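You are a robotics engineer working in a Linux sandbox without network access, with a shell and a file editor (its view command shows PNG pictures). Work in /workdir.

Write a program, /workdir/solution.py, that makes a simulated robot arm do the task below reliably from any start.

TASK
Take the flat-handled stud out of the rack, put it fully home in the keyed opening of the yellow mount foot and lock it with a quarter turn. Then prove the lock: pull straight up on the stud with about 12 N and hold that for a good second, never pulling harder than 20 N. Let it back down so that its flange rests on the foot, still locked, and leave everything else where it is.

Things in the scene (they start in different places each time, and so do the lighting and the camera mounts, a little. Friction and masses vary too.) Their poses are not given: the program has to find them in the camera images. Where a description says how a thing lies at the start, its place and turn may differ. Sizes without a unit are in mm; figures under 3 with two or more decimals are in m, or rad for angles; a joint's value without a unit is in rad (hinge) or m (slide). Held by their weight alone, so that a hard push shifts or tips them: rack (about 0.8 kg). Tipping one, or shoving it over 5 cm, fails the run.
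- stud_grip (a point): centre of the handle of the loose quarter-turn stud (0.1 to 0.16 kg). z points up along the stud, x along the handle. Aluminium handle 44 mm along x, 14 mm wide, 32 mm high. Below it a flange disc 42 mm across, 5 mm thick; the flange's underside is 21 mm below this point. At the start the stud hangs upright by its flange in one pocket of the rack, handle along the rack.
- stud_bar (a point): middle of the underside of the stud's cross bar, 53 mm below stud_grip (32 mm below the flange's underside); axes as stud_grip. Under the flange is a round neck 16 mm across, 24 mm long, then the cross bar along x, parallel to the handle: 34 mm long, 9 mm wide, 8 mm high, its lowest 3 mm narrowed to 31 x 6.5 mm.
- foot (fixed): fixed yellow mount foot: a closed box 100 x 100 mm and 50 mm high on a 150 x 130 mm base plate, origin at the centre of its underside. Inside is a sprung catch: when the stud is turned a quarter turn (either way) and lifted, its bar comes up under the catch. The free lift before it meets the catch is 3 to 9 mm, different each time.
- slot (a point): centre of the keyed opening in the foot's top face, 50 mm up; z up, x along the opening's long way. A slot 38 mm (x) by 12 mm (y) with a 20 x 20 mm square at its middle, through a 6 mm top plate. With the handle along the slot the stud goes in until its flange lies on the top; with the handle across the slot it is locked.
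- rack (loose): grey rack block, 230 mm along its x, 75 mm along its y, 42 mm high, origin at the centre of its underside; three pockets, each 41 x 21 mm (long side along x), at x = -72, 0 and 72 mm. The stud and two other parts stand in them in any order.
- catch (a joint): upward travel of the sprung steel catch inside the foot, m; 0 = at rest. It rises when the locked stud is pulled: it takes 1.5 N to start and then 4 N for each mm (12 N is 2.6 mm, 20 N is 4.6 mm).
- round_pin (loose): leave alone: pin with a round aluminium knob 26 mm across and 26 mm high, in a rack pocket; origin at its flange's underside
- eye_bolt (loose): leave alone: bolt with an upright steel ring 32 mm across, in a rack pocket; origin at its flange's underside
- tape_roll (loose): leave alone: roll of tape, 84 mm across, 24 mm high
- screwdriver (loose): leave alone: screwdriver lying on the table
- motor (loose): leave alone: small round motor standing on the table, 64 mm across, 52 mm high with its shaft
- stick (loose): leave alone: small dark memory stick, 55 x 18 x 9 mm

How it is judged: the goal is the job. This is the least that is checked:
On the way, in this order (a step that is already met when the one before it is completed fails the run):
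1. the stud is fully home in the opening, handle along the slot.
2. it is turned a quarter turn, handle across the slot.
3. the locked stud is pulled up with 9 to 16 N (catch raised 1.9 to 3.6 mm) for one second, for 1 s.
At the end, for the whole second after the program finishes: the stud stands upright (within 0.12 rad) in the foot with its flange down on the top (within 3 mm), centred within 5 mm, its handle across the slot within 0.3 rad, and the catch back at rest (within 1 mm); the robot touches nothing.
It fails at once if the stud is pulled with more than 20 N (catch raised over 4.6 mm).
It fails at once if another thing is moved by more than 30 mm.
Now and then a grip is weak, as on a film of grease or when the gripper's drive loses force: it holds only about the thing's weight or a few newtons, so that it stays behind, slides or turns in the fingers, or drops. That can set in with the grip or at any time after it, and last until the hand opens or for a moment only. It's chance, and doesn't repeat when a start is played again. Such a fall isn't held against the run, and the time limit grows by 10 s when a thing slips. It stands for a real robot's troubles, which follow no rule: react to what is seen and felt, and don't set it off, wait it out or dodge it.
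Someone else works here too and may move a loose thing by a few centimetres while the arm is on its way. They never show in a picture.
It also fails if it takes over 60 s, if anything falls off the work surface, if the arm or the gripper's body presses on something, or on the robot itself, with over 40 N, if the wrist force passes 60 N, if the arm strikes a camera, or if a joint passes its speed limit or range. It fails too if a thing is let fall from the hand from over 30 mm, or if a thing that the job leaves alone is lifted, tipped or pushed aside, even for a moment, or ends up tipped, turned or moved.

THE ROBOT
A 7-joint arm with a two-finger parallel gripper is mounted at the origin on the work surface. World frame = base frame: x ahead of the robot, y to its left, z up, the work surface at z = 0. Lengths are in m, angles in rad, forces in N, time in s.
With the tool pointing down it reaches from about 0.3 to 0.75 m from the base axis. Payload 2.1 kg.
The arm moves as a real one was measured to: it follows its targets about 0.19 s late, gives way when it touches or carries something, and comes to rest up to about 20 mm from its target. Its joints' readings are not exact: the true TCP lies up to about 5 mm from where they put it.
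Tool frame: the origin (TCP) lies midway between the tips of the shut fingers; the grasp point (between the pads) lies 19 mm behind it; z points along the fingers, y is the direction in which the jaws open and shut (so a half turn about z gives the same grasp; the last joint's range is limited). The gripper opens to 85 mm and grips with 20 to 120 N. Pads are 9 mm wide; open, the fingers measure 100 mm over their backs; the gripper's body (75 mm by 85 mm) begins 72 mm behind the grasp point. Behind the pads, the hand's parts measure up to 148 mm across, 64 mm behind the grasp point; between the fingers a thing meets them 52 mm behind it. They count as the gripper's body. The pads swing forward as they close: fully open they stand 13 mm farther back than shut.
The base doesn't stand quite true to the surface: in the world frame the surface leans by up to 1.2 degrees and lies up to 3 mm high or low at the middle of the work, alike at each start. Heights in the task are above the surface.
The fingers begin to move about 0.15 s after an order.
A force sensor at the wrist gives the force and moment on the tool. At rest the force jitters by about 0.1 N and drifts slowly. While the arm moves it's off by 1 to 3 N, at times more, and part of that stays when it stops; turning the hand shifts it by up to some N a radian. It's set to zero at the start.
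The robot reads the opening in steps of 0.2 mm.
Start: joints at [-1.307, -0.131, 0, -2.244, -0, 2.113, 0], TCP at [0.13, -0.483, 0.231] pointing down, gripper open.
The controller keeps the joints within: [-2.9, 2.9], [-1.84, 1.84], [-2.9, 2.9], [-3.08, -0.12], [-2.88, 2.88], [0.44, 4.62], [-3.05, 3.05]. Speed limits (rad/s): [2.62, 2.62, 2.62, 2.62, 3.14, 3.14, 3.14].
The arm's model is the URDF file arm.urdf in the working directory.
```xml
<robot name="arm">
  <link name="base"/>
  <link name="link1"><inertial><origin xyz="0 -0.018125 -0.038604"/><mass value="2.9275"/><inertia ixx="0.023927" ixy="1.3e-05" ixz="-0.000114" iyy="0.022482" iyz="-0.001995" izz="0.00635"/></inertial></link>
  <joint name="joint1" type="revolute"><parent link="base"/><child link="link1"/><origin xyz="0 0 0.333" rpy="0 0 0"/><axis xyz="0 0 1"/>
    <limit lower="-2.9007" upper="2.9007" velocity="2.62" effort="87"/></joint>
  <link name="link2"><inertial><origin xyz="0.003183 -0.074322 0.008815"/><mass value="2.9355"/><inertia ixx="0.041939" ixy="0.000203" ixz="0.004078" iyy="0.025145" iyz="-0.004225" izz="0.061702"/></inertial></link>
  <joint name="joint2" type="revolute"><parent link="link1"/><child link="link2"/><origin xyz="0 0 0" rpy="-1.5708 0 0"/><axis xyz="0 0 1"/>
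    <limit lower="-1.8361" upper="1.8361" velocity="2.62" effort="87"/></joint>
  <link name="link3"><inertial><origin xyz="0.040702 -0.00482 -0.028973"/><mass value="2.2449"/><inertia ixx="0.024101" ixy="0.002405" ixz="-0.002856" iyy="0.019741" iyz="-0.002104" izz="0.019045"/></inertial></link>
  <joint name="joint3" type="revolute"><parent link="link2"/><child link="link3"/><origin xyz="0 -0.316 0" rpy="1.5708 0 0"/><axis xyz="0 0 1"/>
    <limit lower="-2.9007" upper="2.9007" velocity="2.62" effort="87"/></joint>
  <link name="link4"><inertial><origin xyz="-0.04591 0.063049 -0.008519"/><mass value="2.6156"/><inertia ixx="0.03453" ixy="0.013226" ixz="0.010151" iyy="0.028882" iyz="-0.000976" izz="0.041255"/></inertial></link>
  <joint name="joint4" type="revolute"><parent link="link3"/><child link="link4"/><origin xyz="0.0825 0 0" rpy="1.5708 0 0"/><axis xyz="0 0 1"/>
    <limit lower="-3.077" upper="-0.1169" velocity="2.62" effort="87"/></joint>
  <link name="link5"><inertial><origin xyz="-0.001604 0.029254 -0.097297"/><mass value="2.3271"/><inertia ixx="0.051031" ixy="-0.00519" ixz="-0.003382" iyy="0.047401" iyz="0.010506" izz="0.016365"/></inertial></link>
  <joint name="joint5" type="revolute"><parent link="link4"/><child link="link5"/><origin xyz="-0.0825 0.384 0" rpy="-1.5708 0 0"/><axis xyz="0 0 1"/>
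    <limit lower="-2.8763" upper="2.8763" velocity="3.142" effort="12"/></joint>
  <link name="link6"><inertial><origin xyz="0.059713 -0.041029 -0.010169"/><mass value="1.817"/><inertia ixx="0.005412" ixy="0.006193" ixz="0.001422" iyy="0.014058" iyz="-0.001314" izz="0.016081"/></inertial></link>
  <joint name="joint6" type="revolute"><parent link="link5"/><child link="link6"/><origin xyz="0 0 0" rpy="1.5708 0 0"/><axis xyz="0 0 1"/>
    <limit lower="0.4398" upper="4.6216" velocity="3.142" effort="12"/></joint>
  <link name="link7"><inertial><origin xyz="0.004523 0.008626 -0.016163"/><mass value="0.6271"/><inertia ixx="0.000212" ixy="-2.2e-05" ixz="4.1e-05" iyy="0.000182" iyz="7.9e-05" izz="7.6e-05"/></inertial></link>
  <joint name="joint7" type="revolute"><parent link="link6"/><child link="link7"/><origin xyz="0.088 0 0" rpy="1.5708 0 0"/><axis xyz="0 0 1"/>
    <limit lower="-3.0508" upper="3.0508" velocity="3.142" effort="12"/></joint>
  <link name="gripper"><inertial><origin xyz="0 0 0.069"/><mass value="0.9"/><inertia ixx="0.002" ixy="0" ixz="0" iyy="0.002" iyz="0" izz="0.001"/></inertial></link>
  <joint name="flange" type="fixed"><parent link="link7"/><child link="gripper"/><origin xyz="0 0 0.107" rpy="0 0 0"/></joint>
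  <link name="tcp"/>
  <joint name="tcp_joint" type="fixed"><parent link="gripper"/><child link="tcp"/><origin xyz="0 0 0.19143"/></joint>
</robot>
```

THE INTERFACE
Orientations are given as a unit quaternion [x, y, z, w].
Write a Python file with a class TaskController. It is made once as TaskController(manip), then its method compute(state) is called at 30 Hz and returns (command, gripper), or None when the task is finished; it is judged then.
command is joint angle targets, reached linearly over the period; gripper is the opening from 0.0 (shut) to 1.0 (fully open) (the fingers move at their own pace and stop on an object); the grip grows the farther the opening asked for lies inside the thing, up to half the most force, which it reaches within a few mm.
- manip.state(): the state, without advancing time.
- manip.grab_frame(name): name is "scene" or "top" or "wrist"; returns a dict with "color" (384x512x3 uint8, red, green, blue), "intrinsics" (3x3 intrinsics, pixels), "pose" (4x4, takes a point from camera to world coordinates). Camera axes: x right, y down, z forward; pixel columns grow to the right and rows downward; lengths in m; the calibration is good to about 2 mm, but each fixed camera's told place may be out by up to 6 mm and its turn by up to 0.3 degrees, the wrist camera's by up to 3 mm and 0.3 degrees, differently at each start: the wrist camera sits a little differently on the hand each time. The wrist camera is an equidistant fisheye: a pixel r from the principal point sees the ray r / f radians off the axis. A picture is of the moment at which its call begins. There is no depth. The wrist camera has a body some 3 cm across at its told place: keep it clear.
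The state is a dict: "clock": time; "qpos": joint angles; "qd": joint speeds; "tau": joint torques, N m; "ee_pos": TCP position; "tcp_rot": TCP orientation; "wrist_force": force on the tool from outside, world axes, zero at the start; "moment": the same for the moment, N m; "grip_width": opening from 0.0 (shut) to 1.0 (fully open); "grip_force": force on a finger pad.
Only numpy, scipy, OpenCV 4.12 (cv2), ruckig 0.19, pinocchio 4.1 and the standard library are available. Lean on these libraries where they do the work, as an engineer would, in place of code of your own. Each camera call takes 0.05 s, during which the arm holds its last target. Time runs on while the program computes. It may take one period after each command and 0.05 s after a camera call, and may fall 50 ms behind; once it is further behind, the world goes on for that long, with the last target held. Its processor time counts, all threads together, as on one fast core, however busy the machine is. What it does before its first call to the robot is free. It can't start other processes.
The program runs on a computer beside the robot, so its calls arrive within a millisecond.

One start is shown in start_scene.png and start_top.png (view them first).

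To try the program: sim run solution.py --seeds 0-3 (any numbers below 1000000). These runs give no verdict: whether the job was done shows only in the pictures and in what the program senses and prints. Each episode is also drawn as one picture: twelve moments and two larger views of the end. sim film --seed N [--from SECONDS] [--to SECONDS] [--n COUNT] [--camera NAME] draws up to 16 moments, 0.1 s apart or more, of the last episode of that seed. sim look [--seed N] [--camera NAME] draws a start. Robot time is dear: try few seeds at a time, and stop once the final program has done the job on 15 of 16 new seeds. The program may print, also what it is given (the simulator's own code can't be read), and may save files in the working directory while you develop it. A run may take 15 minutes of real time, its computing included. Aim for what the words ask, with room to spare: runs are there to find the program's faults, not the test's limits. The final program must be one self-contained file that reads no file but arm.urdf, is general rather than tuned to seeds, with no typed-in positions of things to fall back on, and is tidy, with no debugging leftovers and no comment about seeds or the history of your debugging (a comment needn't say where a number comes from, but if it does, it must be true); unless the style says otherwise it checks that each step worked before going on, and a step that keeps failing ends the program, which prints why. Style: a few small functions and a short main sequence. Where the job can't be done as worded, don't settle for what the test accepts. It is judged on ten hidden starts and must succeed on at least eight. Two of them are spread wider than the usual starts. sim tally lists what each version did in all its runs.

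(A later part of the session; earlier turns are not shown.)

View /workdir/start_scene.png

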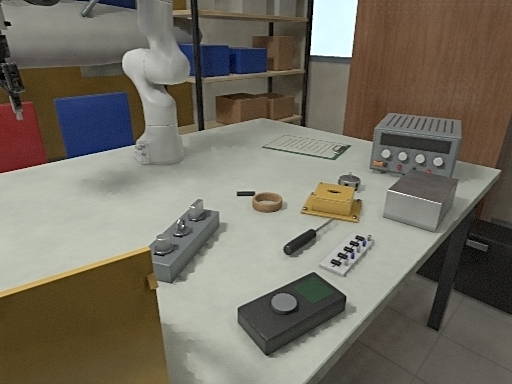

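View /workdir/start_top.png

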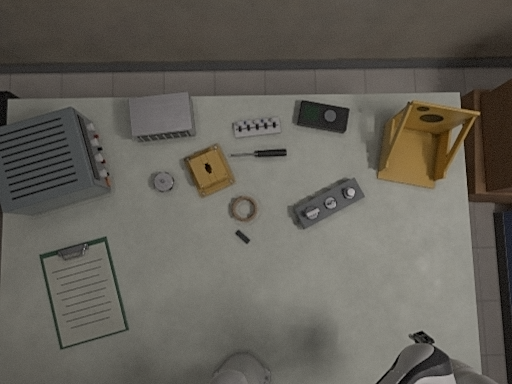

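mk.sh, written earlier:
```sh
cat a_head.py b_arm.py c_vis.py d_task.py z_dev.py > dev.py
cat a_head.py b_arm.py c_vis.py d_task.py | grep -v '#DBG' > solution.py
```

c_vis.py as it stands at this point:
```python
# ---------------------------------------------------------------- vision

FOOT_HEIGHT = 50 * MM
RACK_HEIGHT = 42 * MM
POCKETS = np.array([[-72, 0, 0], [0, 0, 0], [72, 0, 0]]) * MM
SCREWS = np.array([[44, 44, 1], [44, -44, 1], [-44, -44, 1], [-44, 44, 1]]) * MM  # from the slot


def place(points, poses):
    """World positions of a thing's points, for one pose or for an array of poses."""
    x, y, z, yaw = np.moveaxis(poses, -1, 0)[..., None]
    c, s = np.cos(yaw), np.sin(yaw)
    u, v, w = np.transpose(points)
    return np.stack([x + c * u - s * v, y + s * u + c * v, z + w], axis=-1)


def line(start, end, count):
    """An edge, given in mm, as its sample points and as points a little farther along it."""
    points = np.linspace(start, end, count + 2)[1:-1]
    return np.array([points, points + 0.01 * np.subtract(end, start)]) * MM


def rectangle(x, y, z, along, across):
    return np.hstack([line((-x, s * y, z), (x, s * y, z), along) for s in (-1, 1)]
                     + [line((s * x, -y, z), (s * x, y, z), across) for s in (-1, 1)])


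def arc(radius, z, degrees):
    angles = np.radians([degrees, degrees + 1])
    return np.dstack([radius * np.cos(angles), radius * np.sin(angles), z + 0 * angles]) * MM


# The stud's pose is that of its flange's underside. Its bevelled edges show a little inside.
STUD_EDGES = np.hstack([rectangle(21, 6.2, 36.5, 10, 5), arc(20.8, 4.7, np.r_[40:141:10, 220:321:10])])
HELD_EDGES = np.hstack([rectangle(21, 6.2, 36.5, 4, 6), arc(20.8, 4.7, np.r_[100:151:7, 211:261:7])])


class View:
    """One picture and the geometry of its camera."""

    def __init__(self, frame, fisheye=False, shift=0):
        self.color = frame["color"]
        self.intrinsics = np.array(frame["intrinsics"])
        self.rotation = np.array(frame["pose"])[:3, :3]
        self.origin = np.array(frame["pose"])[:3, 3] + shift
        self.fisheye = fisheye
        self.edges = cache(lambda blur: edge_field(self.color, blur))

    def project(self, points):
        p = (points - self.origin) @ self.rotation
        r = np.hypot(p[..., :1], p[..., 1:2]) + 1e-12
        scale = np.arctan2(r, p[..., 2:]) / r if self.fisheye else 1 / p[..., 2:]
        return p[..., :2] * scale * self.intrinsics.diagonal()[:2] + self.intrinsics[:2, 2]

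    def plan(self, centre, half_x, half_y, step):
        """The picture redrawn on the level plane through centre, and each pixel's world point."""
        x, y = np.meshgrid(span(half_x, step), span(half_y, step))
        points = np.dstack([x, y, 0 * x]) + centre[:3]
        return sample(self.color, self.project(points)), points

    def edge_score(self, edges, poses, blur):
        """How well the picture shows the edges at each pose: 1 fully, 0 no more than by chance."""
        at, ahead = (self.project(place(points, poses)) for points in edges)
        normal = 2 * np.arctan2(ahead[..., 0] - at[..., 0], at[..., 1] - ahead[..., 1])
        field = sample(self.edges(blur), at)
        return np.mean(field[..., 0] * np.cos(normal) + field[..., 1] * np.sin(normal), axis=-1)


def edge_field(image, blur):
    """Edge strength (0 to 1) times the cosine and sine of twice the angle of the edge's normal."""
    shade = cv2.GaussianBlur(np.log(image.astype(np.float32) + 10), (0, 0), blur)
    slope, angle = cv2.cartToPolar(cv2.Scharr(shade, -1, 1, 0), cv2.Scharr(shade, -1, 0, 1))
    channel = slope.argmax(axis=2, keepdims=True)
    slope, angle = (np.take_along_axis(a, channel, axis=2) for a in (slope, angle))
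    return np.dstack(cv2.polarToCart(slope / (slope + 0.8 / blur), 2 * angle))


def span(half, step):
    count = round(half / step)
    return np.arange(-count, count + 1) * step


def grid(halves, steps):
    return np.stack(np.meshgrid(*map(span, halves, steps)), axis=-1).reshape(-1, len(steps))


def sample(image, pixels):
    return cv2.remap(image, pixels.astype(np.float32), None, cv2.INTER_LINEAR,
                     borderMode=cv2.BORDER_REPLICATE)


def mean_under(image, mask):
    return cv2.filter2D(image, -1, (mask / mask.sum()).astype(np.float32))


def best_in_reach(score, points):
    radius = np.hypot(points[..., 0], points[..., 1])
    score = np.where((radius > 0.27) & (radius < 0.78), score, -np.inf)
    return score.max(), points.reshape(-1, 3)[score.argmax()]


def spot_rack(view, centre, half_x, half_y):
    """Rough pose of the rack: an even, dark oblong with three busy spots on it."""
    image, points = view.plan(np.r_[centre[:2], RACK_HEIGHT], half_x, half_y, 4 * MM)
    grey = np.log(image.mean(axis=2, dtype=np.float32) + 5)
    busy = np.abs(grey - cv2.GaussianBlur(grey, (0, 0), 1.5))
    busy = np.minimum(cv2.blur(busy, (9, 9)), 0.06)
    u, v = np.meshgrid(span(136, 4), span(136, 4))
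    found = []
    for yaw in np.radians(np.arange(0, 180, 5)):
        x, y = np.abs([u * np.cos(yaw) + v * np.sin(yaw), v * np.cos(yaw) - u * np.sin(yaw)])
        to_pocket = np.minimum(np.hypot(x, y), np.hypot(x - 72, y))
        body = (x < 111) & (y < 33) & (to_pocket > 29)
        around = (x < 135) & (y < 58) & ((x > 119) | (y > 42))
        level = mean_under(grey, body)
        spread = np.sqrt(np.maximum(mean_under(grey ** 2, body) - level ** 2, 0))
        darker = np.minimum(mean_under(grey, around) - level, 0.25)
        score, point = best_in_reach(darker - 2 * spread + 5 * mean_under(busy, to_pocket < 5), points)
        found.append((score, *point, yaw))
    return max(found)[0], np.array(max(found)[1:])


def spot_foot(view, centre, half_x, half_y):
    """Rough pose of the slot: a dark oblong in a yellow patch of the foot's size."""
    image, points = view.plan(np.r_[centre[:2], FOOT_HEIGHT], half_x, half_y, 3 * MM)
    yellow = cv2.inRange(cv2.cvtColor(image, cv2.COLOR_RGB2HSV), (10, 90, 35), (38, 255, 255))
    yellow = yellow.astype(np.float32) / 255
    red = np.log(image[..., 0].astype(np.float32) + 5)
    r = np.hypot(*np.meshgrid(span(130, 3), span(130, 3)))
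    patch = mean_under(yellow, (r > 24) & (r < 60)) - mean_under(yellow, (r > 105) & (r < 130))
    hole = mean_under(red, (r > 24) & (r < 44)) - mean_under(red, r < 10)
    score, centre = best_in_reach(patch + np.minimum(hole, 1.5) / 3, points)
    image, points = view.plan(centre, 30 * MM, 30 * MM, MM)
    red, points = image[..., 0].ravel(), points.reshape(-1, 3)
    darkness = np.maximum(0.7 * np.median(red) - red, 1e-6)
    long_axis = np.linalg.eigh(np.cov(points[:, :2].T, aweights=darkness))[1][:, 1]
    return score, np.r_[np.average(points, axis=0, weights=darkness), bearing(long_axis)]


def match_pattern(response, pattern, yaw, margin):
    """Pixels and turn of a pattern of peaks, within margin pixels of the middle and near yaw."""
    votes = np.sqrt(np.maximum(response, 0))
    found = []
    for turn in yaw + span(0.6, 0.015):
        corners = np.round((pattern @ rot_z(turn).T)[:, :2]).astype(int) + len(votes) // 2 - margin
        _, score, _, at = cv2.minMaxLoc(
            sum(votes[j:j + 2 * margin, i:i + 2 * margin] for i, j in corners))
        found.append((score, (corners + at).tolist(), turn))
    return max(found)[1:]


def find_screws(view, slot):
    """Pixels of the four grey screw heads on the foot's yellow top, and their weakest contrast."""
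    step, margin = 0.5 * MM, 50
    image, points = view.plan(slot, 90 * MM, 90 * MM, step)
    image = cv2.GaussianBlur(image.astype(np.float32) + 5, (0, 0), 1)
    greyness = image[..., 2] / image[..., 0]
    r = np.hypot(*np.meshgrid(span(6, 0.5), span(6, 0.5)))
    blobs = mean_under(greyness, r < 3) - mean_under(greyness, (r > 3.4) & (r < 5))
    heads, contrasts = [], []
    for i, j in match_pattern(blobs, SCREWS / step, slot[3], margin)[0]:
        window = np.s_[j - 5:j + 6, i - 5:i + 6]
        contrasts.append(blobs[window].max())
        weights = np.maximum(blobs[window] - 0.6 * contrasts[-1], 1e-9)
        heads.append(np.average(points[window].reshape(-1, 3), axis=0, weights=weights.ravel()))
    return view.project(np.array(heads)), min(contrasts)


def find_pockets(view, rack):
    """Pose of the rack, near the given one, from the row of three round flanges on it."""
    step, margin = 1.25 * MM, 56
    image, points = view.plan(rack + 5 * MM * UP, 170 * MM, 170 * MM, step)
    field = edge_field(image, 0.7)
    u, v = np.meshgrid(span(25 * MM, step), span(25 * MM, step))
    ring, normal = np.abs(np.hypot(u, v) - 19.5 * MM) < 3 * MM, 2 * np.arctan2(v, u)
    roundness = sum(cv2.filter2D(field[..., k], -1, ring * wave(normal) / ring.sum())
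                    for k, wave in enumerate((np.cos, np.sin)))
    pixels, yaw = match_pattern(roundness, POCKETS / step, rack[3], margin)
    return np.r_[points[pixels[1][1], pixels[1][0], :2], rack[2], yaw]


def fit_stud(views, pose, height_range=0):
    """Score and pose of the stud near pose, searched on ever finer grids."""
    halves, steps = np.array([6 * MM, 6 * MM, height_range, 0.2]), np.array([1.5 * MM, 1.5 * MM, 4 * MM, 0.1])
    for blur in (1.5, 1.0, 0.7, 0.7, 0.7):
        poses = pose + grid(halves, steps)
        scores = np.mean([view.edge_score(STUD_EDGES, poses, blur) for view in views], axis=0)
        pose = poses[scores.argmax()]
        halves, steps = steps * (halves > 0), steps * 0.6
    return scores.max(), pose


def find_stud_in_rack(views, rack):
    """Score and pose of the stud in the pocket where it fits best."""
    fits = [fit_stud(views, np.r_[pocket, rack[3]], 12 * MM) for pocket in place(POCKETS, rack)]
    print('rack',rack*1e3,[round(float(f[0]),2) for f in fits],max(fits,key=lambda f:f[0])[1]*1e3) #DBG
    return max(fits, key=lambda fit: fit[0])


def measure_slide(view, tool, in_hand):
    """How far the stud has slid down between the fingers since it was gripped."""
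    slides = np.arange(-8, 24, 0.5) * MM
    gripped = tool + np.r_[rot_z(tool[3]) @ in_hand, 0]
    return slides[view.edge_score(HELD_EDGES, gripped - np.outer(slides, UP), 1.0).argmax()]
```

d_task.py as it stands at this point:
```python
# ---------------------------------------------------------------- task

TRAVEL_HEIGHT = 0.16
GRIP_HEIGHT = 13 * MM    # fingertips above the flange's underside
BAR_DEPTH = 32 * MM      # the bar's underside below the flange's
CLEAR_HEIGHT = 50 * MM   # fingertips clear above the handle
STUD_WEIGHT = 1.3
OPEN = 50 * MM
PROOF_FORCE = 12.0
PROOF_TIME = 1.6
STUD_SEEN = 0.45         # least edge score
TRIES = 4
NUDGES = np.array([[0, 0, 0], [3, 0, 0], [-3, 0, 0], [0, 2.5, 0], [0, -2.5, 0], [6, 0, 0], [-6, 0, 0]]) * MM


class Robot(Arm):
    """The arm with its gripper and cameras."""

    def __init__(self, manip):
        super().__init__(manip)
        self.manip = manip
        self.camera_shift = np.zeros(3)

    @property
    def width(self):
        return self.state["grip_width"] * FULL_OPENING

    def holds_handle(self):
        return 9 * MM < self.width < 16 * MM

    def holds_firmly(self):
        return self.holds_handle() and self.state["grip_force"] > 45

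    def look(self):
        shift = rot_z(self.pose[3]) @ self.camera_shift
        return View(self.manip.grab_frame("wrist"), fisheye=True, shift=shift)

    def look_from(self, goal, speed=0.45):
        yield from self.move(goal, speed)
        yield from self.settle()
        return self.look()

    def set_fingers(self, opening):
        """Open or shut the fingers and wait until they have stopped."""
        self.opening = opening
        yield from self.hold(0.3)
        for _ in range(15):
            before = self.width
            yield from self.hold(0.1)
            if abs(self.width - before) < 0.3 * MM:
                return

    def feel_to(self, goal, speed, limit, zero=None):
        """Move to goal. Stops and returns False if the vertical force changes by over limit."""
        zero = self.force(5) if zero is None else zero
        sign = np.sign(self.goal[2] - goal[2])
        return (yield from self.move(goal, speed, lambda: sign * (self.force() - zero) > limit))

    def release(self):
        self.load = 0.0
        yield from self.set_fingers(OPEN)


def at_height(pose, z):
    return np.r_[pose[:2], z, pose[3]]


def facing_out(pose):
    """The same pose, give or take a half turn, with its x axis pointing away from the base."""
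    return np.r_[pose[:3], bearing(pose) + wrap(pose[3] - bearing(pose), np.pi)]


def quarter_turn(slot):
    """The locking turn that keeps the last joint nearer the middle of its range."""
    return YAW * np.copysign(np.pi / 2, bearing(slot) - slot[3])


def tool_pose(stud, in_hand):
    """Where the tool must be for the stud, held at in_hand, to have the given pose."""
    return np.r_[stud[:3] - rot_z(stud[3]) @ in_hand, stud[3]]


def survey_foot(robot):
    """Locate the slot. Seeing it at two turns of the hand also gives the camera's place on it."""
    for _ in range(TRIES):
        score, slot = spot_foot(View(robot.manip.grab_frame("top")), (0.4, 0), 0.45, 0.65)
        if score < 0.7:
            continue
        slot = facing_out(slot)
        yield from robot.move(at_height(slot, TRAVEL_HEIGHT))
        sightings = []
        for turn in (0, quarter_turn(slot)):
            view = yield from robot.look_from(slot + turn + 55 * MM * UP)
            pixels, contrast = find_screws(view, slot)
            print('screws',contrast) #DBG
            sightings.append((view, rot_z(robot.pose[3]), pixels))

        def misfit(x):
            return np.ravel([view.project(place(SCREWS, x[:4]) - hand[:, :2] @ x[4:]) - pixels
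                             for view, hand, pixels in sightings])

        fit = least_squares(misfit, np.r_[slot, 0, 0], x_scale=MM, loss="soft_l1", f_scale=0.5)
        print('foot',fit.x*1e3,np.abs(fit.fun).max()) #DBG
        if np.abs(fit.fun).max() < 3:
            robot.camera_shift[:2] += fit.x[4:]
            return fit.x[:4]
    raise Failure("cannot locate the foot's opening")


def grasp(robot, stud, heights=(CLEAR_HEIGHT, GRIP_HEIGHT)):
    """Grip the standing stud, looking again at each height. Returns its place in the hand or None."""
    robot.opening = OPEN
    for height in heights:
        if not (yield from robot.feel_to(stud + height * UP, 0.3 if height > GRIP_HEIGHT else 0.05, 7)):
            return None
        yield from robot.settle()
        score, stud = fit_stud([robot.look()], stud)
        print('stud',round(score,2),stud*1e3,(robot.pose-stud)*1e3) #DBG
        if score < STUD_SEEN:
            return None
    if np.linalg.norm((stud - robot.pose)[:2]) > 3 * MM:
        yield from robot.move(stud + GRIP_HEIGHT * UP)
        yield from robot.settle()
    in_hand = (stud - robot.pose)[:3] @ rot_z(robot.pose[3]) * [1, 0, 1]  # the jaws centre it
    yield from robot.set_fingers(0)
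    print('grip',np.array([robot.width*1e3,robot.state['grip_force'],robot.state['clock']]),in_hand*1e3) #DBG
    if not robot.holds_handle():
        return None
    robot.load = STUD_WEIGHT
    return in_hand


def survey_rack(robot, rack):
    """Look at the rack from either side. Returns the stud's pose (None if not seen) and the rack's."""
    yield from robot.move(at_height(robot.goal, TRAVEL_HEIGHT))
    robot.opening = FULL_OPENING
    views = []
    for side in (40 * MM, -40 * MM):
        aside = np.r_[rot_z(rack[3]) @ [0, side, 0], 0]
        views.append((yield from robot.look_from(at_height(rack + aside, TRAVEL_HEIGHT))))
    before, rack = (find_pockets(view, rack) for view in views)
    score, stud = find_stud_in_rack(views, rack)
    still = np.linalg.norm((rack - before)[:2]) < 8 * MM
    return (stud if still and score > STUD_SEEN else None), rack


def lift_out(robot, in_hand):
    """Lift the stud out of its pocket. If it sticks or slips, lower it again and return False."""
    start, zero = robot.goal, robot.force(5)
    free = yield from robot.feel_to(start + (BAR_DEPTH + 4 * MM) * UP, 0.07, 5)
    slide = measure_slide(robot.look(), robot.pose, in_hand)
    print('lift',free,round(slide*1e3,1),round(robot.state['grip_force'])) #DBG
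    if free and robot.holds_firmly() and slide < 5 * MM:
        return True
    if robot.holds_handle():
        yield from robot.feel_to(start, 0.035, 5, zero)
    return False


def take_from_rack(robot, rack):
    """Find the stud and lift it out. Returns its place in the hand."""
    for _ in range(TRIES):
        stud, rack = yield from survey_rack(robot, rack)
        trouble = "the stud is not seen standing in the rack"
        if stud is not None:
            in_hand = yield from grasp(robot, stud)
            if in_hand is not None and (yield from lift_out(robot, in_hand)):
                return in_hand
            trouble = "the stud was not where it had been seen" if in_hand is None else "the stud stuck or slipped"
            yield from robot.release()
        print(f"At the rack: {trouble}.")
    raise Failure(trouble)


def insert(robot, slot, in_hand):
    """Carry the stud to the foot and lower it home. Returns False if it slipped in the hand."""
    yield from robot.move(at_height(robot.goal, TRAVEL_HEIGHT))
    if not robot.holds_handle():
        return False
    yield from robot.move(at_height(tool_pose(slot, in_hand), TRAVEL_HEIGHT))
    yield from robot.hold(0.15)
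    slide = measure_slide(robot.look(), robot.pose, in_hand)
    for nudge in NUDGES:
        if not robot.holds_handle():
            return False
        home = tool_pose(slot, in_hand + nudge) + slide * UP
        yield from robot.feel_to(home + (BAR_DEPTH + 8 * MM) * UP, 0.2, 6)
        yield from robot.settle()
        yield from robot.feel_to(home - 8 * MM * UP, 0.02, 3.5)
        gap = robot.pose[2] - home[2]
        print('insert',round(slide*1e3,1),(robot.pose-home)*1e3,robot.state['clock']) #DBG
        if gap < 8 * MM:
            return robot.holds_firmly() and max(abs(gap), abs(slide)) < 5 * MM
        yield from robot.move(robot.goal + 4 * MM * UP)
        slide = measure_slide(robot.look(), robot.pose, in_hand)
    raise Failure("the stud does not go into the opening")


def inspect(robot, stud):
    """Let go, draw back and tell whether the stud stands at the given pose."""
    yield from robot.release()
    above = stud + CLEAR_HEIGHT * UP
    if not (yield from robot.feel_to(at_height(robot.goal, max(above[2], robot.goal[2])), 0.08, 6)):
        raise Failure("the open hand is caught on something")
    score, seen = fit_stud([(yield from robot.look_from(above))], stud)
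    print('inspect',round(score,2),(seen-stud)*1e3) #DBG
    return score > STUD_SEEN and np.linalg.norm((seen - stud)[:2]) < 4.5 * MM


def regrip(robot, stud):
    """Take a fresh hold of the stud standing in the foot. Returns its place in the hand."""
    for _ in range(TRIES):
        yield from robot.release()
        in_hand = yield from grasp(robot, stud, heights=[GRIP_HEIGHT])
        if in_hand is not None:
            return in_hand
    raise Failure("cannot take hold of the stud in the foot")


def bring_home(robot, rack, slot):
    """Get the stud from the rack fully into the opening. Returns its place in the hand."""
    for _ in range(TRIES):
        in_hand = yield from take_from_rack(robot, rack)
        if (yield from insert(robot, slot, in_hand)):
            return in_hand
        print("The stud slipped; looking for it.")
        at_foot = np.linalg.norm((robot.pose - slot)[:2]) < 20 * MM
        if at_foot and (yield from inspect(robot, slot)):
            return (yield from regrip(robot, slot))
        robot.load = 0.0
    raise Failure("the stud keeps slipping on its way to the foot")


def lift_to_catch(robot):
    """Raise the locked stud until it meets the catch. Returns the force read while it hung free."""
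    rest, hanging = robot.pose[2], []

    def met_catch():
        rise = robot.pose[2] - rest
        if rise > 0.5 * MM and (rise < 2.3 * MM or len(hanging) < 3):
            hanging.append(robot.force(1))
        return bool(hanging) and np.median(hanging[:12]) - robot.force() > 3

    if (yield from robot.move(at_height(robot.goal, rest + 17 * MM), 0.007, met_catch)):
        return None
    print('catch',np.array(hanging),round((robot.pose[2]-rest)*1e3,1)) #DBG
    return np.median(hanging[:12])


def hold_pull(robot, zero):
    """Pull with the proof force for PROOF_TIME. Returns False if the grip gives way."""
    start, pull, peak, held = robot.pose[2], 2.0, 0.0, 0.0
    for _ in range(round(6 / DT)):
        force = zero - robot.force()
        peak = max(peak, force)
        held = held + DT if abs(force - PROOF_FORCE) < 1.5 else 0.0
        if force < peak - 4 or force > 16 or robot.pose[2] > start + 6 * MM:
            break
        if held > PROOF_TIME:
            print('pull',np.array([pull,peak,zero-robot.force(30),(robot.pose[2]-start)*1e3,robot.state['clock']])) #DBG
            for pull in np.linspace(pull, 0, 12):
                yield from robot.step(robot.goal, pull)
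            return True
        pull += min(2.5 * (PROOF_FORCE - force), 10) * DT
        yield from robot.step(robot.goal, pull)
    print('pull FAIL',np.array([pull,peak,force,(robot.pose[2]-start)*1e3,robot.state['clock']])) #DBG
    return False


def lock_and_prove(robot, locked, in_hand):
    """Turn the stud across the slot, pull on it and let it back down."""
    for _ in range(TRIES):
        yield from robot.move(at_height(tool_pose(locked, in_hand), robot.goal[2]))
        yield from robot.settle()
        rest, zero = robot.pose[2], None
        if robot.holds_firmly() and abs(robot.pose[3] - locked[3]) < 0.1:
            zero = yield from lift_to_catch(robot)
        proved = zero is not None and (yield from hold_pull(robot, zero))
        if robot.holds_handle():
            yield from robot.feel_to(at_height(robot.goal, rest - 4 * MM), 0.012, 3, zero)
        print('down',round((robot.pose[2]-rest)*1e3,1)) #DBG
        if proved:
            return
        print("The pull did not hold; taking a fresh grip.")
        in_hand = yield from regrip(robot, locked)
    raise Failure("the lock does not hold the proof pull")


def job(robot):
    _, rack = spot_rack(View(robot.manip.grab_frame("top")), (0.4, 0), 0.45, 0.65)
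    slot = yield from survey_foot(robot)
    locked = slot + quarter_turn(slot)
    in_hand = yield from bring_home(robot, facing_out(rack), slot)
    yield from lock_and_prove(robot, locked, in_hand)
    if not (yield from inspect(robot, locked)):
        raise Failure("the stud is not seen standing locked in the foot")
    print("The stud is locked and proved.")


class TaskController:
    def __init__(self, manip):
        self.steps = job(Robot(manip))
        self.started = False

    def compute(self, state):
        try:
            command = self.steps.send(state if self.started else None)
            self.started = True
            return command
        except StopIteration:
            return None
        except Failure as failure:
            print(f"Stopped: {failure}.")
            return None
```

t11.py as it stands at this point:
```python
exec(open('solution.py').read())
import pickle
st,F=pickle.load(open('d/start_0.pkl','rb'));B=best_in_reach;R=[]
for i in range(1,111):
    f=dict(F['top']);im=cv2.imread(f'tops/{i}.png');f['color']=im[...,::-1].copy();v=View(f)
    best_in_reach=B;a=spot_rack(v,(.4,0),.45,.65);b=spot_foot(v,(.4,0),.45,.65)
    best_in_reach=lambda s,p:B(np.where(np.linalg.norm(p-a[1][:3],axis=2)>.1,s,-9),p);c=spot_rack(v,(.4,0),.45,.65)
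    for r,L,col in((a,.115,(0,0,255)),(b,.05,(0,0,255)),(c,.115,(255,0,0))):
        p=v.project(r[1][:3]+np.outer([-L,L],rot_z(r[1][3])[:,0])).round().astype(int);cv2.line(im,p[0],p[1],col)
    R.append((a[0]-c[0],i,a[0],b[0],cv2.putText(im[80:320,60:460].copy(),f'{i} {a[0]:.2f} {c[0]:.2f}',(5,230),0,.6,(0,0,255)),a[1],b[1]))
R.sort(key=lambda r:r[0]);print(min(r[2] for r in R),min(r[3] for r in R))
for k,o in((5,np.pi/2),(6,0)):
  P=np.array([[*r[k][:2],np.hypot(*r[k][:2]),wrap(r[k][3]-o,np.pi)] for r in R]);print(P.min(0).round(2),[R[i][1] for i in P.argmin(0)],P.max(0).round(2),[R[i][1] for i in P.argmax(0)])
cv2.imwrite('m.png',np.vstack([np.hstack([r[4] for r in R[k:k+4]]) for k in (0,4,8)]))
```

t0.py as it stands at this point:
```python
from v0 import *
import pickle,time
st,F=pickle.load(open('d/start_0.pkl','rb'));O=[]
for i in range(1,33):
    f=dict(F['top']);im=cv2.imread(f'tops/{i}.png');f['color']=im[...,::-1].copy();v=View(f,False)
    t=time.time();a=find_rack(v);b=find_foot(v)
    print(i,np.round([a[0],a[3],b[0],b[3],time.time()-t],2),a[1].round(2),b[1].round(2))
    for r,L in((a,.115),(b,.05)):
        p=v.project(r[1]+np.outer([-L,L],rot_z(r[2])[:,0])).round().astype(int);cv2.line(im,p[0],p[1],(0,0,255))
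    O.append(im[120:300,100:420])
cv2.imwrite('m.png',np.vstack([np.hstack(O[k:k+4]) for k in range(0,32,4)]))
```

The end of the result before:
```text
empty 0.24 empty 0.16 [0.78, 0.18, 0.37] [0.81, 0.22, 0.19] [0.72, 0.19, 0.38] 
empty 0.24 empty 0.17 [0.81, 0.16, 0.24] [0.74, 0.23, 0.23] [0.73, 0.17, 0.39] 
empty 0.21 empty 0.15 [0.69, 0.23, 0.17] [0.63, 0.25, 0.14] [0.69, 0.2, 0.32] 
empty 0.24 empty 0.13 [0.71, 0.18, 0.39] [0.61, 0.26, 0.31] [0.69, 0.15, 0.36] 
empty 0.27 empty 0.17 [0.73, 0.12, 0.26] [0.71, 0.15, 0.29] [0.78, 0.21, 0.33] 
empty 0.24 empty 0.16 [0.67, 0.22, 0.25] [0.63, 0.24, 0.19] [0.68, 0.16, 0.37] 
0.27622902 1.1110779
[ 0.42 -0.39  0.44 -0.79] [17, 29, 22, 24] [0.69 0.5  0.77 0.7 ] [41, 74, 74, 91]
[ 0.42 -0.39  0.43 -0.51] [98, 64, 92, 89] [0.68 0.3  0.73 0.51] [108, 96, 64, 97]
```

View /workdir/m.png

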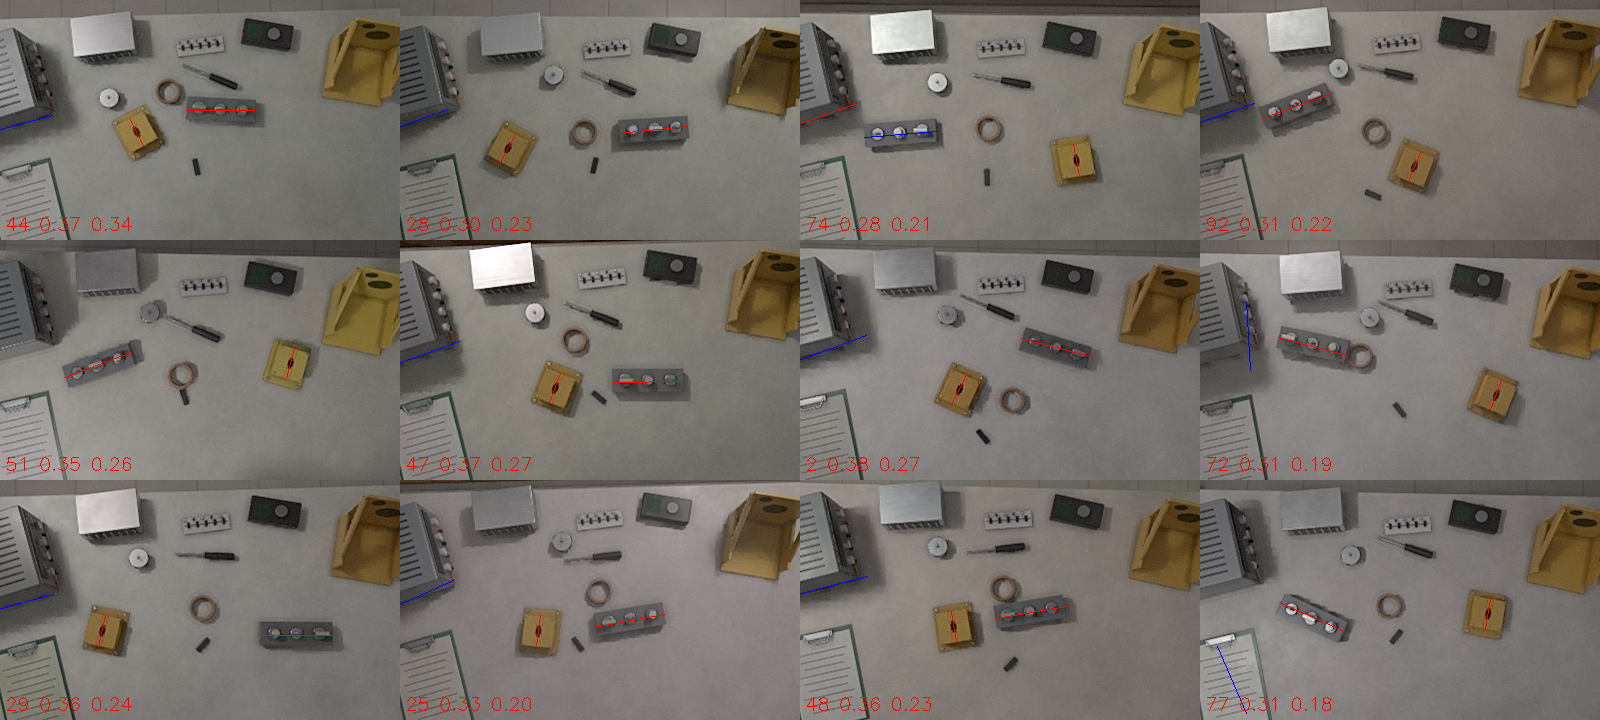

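```bash
cd /workdir; python3 - <<'E'
def cut(s,a,b,new):
    i=s.index(a);j=s.index(b,i);return s[:i]+new+s[j:]
s=open('c_vis.py').read()
s=cut(s,"def spot_rack","def spot_foot",'''def roundness(image, step, smallest, largest):
    """For each pixel, how much the edges between two radii run round it."""
    field = edge_field(image, 0.7)
    u, v = np.meshgrid(span(largest, step), span(largest, step))
    ring = (np.hypot(u, v) > smallest) & (np.hypot(u, v) < largest)
    return sum(cv2.filter2D(field[..., k], -1, ring * wave(2 * np.arctan2(v, u)) / ring.sum())
               for k, wave in enumerate((np.cos, np.sin)))


def spot_rack(view):
    """Rough pose of the rack: an even, dark oblong with three round things on it."""
    image, points = view.plan_of_reach(RACK_HEIGHT, 4 * MM)
    grey = np.log(image.mean(axis=2, dtype=np.float32) + 5)
    parts = np.minimum(roundness(image, 4 * MM, 10 * MM, 24 * MM), 0.25)
    u, v = np.meshgrid(span(132, 4), span(132, 4))
    found = []
    for yaw in np.radians(np.arange(0, 180, 6)):
        x, y = np.abs(u * np.cos(yaw) + v * np.sin(yaw)), v * np.cos(yaw) - u * np.sin(yaw)
        to_pocket = np.minimum(np.hypot(x, y), np.hypot(x - 72, y))
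        body = (x < 111) & (np.abs(y) < 33) & (to_pocket > 29)
        level = mean_under(grey, body)
        spread = np.sqrt(np.maximum(mean_under(grey ** 2, body) - level ** 2, 0))
        beside = np.minimum(*(mean_under(grey, (x < 115) & (np.abs(y - s) < 10)) for s in (-52, 52)))
        score = np.minimum(beside - level, 0.2) - spread + 2 * mean_under(parts, to_pocket < 4)
        score, point = best_in_reach(score, points)
        found.append((score, *point, yaw))
    return max(found)[0], np.array(max(found)[1:])


''')
s=s.replace("def spot_foot(view, centre, half_x, half_y)","def spot_foot(view)").replace("view.plan(np.r_[centre[:2], FOOT_HEIGHT], half_x, half_y, 3 * MM)","view.plan_of_reach(FOOT_HEIGHT, 3 * MM)")
s=s.replace("    def edge_score",'''    def plan_of_reach(self, height, step):
        return self.plan(np.array([FARTHEST / 2, 0, height]), FARTHEST / 2, FARTHEST, step)

    def edge_score''')
s=s.replace("(radius > 0.27) & (radius < 0.78)","(radius > NEAREST) & (radius < FARTHEST)")
open('c_vis.py','w').write(s)
s=open('b_arm.py').read();s=s.replace("0.26 < np","NEAREST < np").replace("< 0.79","< FARTHEST");open('b_arm.py','w').write(s)
s=open('a_head.py').read();s=s.replace("UP = ","NEAREST, FARTHEST = 0.26, 0.785  # reach from the base axis\nUP = ");open('a_head.py','w').write(s)
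s=open('d_task.py').read();s=s.replace(", (0.4, 0), 0.45, 0.65","");open('d_task.py','w').write(s)
E
sh mk.sh; sed -i 's/,(.4,0),.45,.65//g' t11.py; time python3 t11.py
```

View /workdir/m.png

```text
0.34546643 1.1099901
[ 0.04 -0.78  0.43 -1.57] [92, 92, 22, 92] [0.68 0.5  0.78 1.47] [41, 25, 92, 74]
[ 0.42 -0.39  0.43 -0.51] [98, 64, 92, 89] [0.68 0.3  0.73 0.51] [108, 96, 64, 97]

real	2m32.755s
user	2m30.468s
sys	0m1.401s
```

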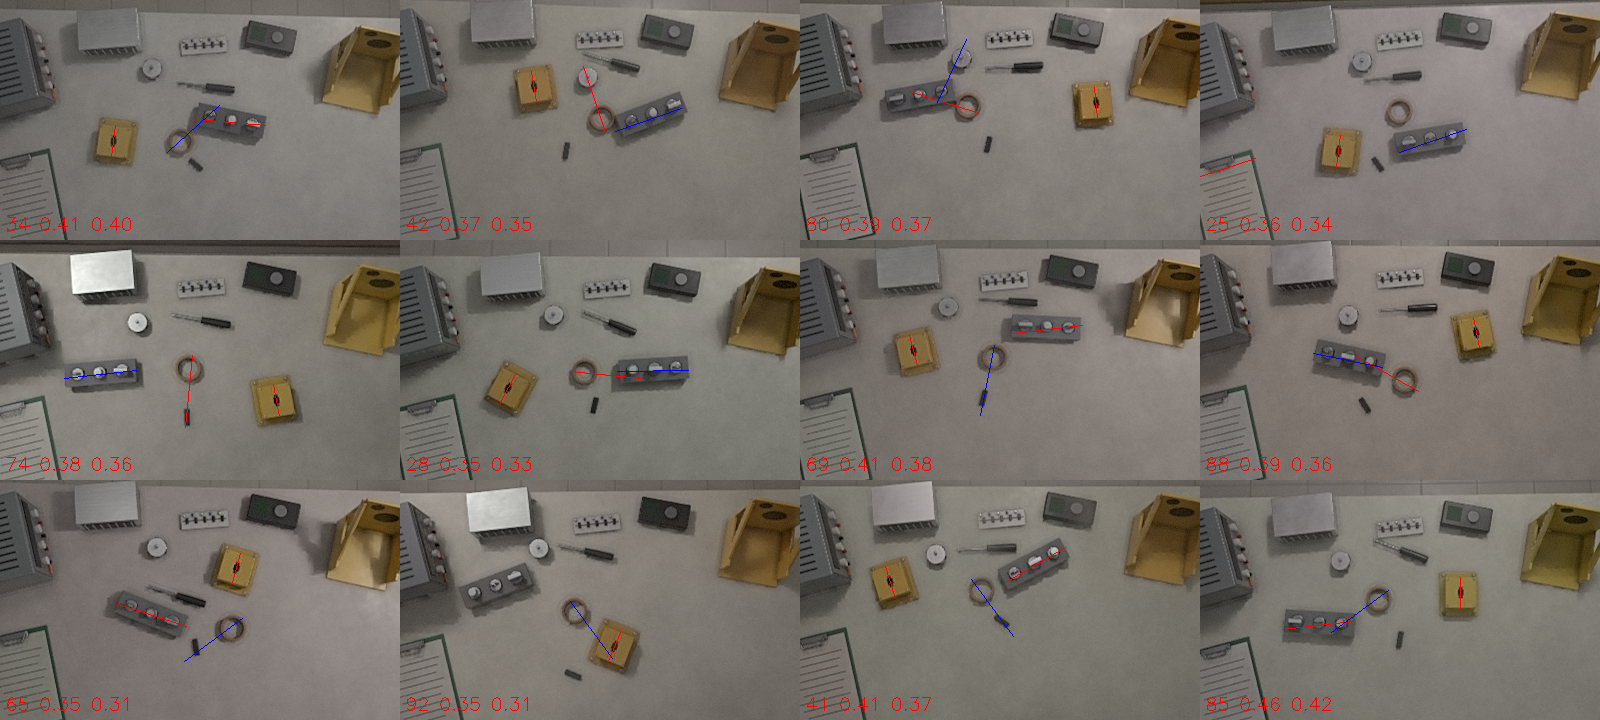

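```bash
cd /workdir; cat > t12.py <<'E'
exec(open('solution.py').read())
import pickle,itertools,multiprocessing as mp
st,F=pickle.load(open('d/start_0.pkl','rb'))
W=[(c,s,b,r) for c in(.15,.25) for s in(.5,1,2) for b in(0,5,8) for r in(0,1,2) if b or r]
def one(i):
    f=dict(F['top']);f['color']=cv2.imread(f'tops/{i}.png')[...,::-1].copy();view=View(f)
    image,P=view.plan_of_reach(RACK_HEIGHT,4*MM);grey=np.log(image.mean(axis=2,dtype=np.float32)+5)
    parts=cv2.dilate(np.minimum(roundness(image,4*MM,10*MM,24*MM),.25),np.ones((3,3)))
    busy=np.minimum(cv2.blur(np.abs(grey-cv2.GaussianBlur(grey,(0,0),1.5)),(9,9)),.05)
    u,v=np.meshgrid(span(132,4),span(132,4));X=[]
    for yaw in np.radians(np.arange(0,180,6)):
        x,y=np.abs(u*np.cos(yaw)+v*np.sin(yaw)),v*np.cos(yaw)-u*np.sin(yaw);d=np.minimum(np.hypot(x,y),np.hypot(x-72,y));body=(x<111)&(abs(y)<33)&(d>29)
        l=mean_under(grey,body);sp=np.sqrt(np.maximum(mean_under(grey**2,body)-l**2,0));be=np.minimum(*(mean_under(grey,(x<115)&(abs(y-s)<10)) for s in(-52,52)));k=np.uint8(d<3)
        X.append([be-l,sp,cv2.erode(busy,k),cv2.erode(parts,k)])
    X=np.array(X).transpose(1,0,2,3);r=np.hypot(P[...,0],P[...,1]);ok=(r>.26)&(r<.785)
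    S=lambda c,s,b,r:np.where(ok,(np.minimum(X[0],c)-s*X[1]+b*X[2]+r*X[3]).max(0),-9)
    s=np.where(abs(P[...,1])<.42,S(.25,1,5,1),-9);t=P.reshape(-1,3)[s.argmax()];d=np.linalg.norm(P-t,axis=2)
    return [(s[d<.025].max(),s[d>.05].max()) for s in(S(*w) for w in W)]
R=np.array(mp.Pool(4).map(one,range(1,111)));m=(R[...,0]-R[...,1])/R[...,0].mean(0)
for k in np.argsort(-m.min(0))[:12]: print(W[k],np.sort(m[:,k])[:4].round(2),np.argsort(m[:,k])[:4]+1,np.median(m[:,k]).round(2),R[:,k,0].min().round(2),R[:,k,1].max().round(2))
E
python3 t12.py
```

```text
(0.25, 1, 5, 1) [0.02 0.07 0.08 0.09] [42 92 65 88] 0.37 0.43 0.52
(0.25, 1, 8, 1) [0.02 0.06 0.07 0.07] [42 65 88 92] 0.32 0.58 0.67
(0.25, 1, 0, 1) [-0.    0.    0.04  0.06] [42 59 92 28] 0.49 0.18 0.31
(0.25, 1, 8, 2) [-0.02 -0.01  0.    0.02] [92 42 65 69] 0.3 0.75 0.9
(0.25, 1, 5, 2) [-0.02 -0.01  0.    0.02] [92 42 65 69] 0.35 0.6 0.77
(0.25, 2, 8, 1) [-0.02 -0.01  0.07  0.1 ] [92 72 28 80] 0.52 0.39 0.57
(0.15, 0.5, 8, 1) [-0.03 -0.02 -0.01 -0.01] [80 69 92 88] 0.19 0.64 0.69
(0.15, 0.5, 5, 1) [-0.03 -0.03 -0.02 -0.01] [80 69 92 88] 0.23 0.49 0.54
(0.25, 0.5, 8, 1) [-0.04 -0.04 -0.01 -0.  ] [65 88 79 92] 0.2 0.64 0.77
(0.15, 0.5, 8, 0) [-0.04 -0.03 -0.   -0.  ] [72 74 80 42] 0.12 0.47 0.5
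(0.25, 0.5, 5, 1) [-0.04 -0.04 -0.01 -0.  ] [65 88 79 92] 0.24 0.49 0.62
(0.15, 1, 8, 1) [-0.04  0.02  0.02  0.05] [72 80 92 42] 0.31 0.52 0.62
```

```bash
cd /workdir; python3 - <<'E'
s=open('t12.py').read()
s=s.replace("W=[(c,s,b,r) for c in(.15,.25) for s in(.5,1,2) for b in(0,5,8) for r in(0,1,2) if b or r]","W=[(c,s,b,r,h) for c in(.25,.35) for s in(1,1.5) for b in(0,5) for r in(0,.5,1) for h in(0,2,4) if b or r]")
s=s.replace("X=[]\n","X=[];tint=np.log((image[...,0]+np.float32(5))/(image[...,2]+np.float32(5)))\n")
s=s.replace("cv2.erode(parts,k)]","cv2.erode(parts,k),np.sqrt(np.maximum(mean_under(tint**2,body)-mean_under(tint,body)**2,0))]")
s=s.replace("c,s,b,r:","c,s,b,r,h:").replace("r*X[3]","r*X[3]-h*X[4]").replace("S(.25,1,5,1)","S(.25,1,5,1,2)")
open('t12.py','w').write(s)
E
python3 t12.py
```

```text
(0.25, 1.5, 5, 1, 2) [0.09 0.1  0.11 0.12] [28 80 27 23] 0.59 0.27 0.42
(0.25, 1, 5, 1, 2) [0.05 0.05 0.06 0.07] [92 88 85 65] 0.46 0.37 0.48
(0.25, 1.5, 5, 1, 4) [0.03 0.05 0.06 0.07] [80 28 27 23] 0.63 0.21 0.37
(0.25, 1, 5, 1, 4) [-0.02  0.01  0.01  0.03] [92 85 88 80] 0.51 0.31 0.46
(0.25, 1, 0, 1, 2) [-0.03 -0.02  0.03  0.08] [28 59 80 18] 0.61 0.12 0.26
(0.35, 1.5, 5, 1, 2) [-0.05  0.06  0.08  0.09] [59 23 28 80] 0.58 0.28 0.48
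(0.35, 1.5, 5, 1, 0) [-0.06 -0.04  0.03  0.06] [72 59 92 28] 0.49 0.34 0.53
(0.35, 1, 5, 1, 2) [-0.06 -0.04  0.03  0.06] [59 92 88 85] 0.43 0.37 0.54
(0.25, 1.5, 5, 1, 0) [-0.06  0.02  0.08  0.08] [72 92 28 42] 0.5 0.33 0.47
(0.35, 1.5, 5, 1, 4) [-0.07  0.02  0.03  0.04] [59 23 80 28] 0.64 0.22 0.42
(0.25, 1.5, 5, 0.5, 2) [-0.09 -0.07 -0.05 -0.03] [59 28 23 80] 0.62 0.2 0.37
(0.25, 1, 0, 1, 4) [-0.09 -0.09 -0.07 -0.05] [80 18 28 59] 0.71 0.06 0.24
```

```bash
cd /workdir; python3 - <<'E'
s=open('t12.py').read()
s=s.replace("for c in(.25,.35) for s in(1,1.5) for b in(0,5) for r in(0,.5,1) for h in(0,2,4)","for c in(.15,.25) for s in(0,.5,1) for b in(0,5) for r in(0,1,2) for h in(.5,1,2)")
s=s.replace("X=[];tint","X=[];fld=edge_field(image,.7);tint")
s=s.replace("np.sqrt(np.maximum(mean_under(tint**2,body)-mean_under(tint,body)**2,0))","(mean_under(al:=fld@np.float32([np.cos(2*yaw),np.sin(2*yaw)]),(abs(x-115)<5)&(abs(y)<32))-mean_under(al,(x<110)&(abs(abs(y)-37.5)<4)))/2")
s=s.replace("-h*X[4]","+h*X[4]").replace("S(.25,1,5,1,2)","S(.25,1,5,1,.5)")
open('t12.py','w').write(s)
E
python3 t12.py
```

```text
(0.15, 1, 0, 2, 0.5) [0.13 0.16 0.19 0.21] [79 80 27 45] 0.48 0.56 0.63
(0.15, 1, 5, 2, 0.5) [0.12 0.13 0.18 0.18] [80 79 45 42] 0.4 0.81 0.81
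(0.15, 1, 5, 1, 0.5) [0.12 0.13 0.17 0.18] [92 79 80 72] 0.44 0.56 0.59
(0.25, 1, 5, 2, 0.5) [0.09 0.09 0.11 0.12] [72 28 65 80] 0.38 0.81 0.88
(0.15, 1, 5, 1, 1) [0.08 0.11 0.13 0.13] [79 45 42 65] 0.37 0.81 0.84
(0.25, 1, 0, 2, 0.5) [0.08 0.12 0.12 0.14] [79 72 28 65] 0.46 0.56 0.69
(0.25, 1, 5, 1, 0.5) [0.08 0.09 0.1  0.11] [72 28 59 79] 0.42 0.59 0.67
(0.15, 0.5, 5, 1, 0.5) [0.07 0.08 0.08 0.09] [45 28 79 80] 0.3 0.67 0.71
(0.15, 1, 5, 2, 1) [0.07 0.1  0.13 0.16] [79 45 65 80] 0.37 0.98 1.03
(0.15, 1, 0, 1, 0.5) [0.06 0.11 0.22 0.23] [79 92 25 42] 0.56 0.31 0.39
(0.15, 0.5, 5, 2, 0.5) [0.06 0.08 0.08 0.09] [45 80 65 28] 0.29 0.88 0.92
(0.15, 0.5, 0, 2, 0.5) [0.06 0.08 0.1  0.11] [45 79 80 65] 0.34 0.64 0.7
```

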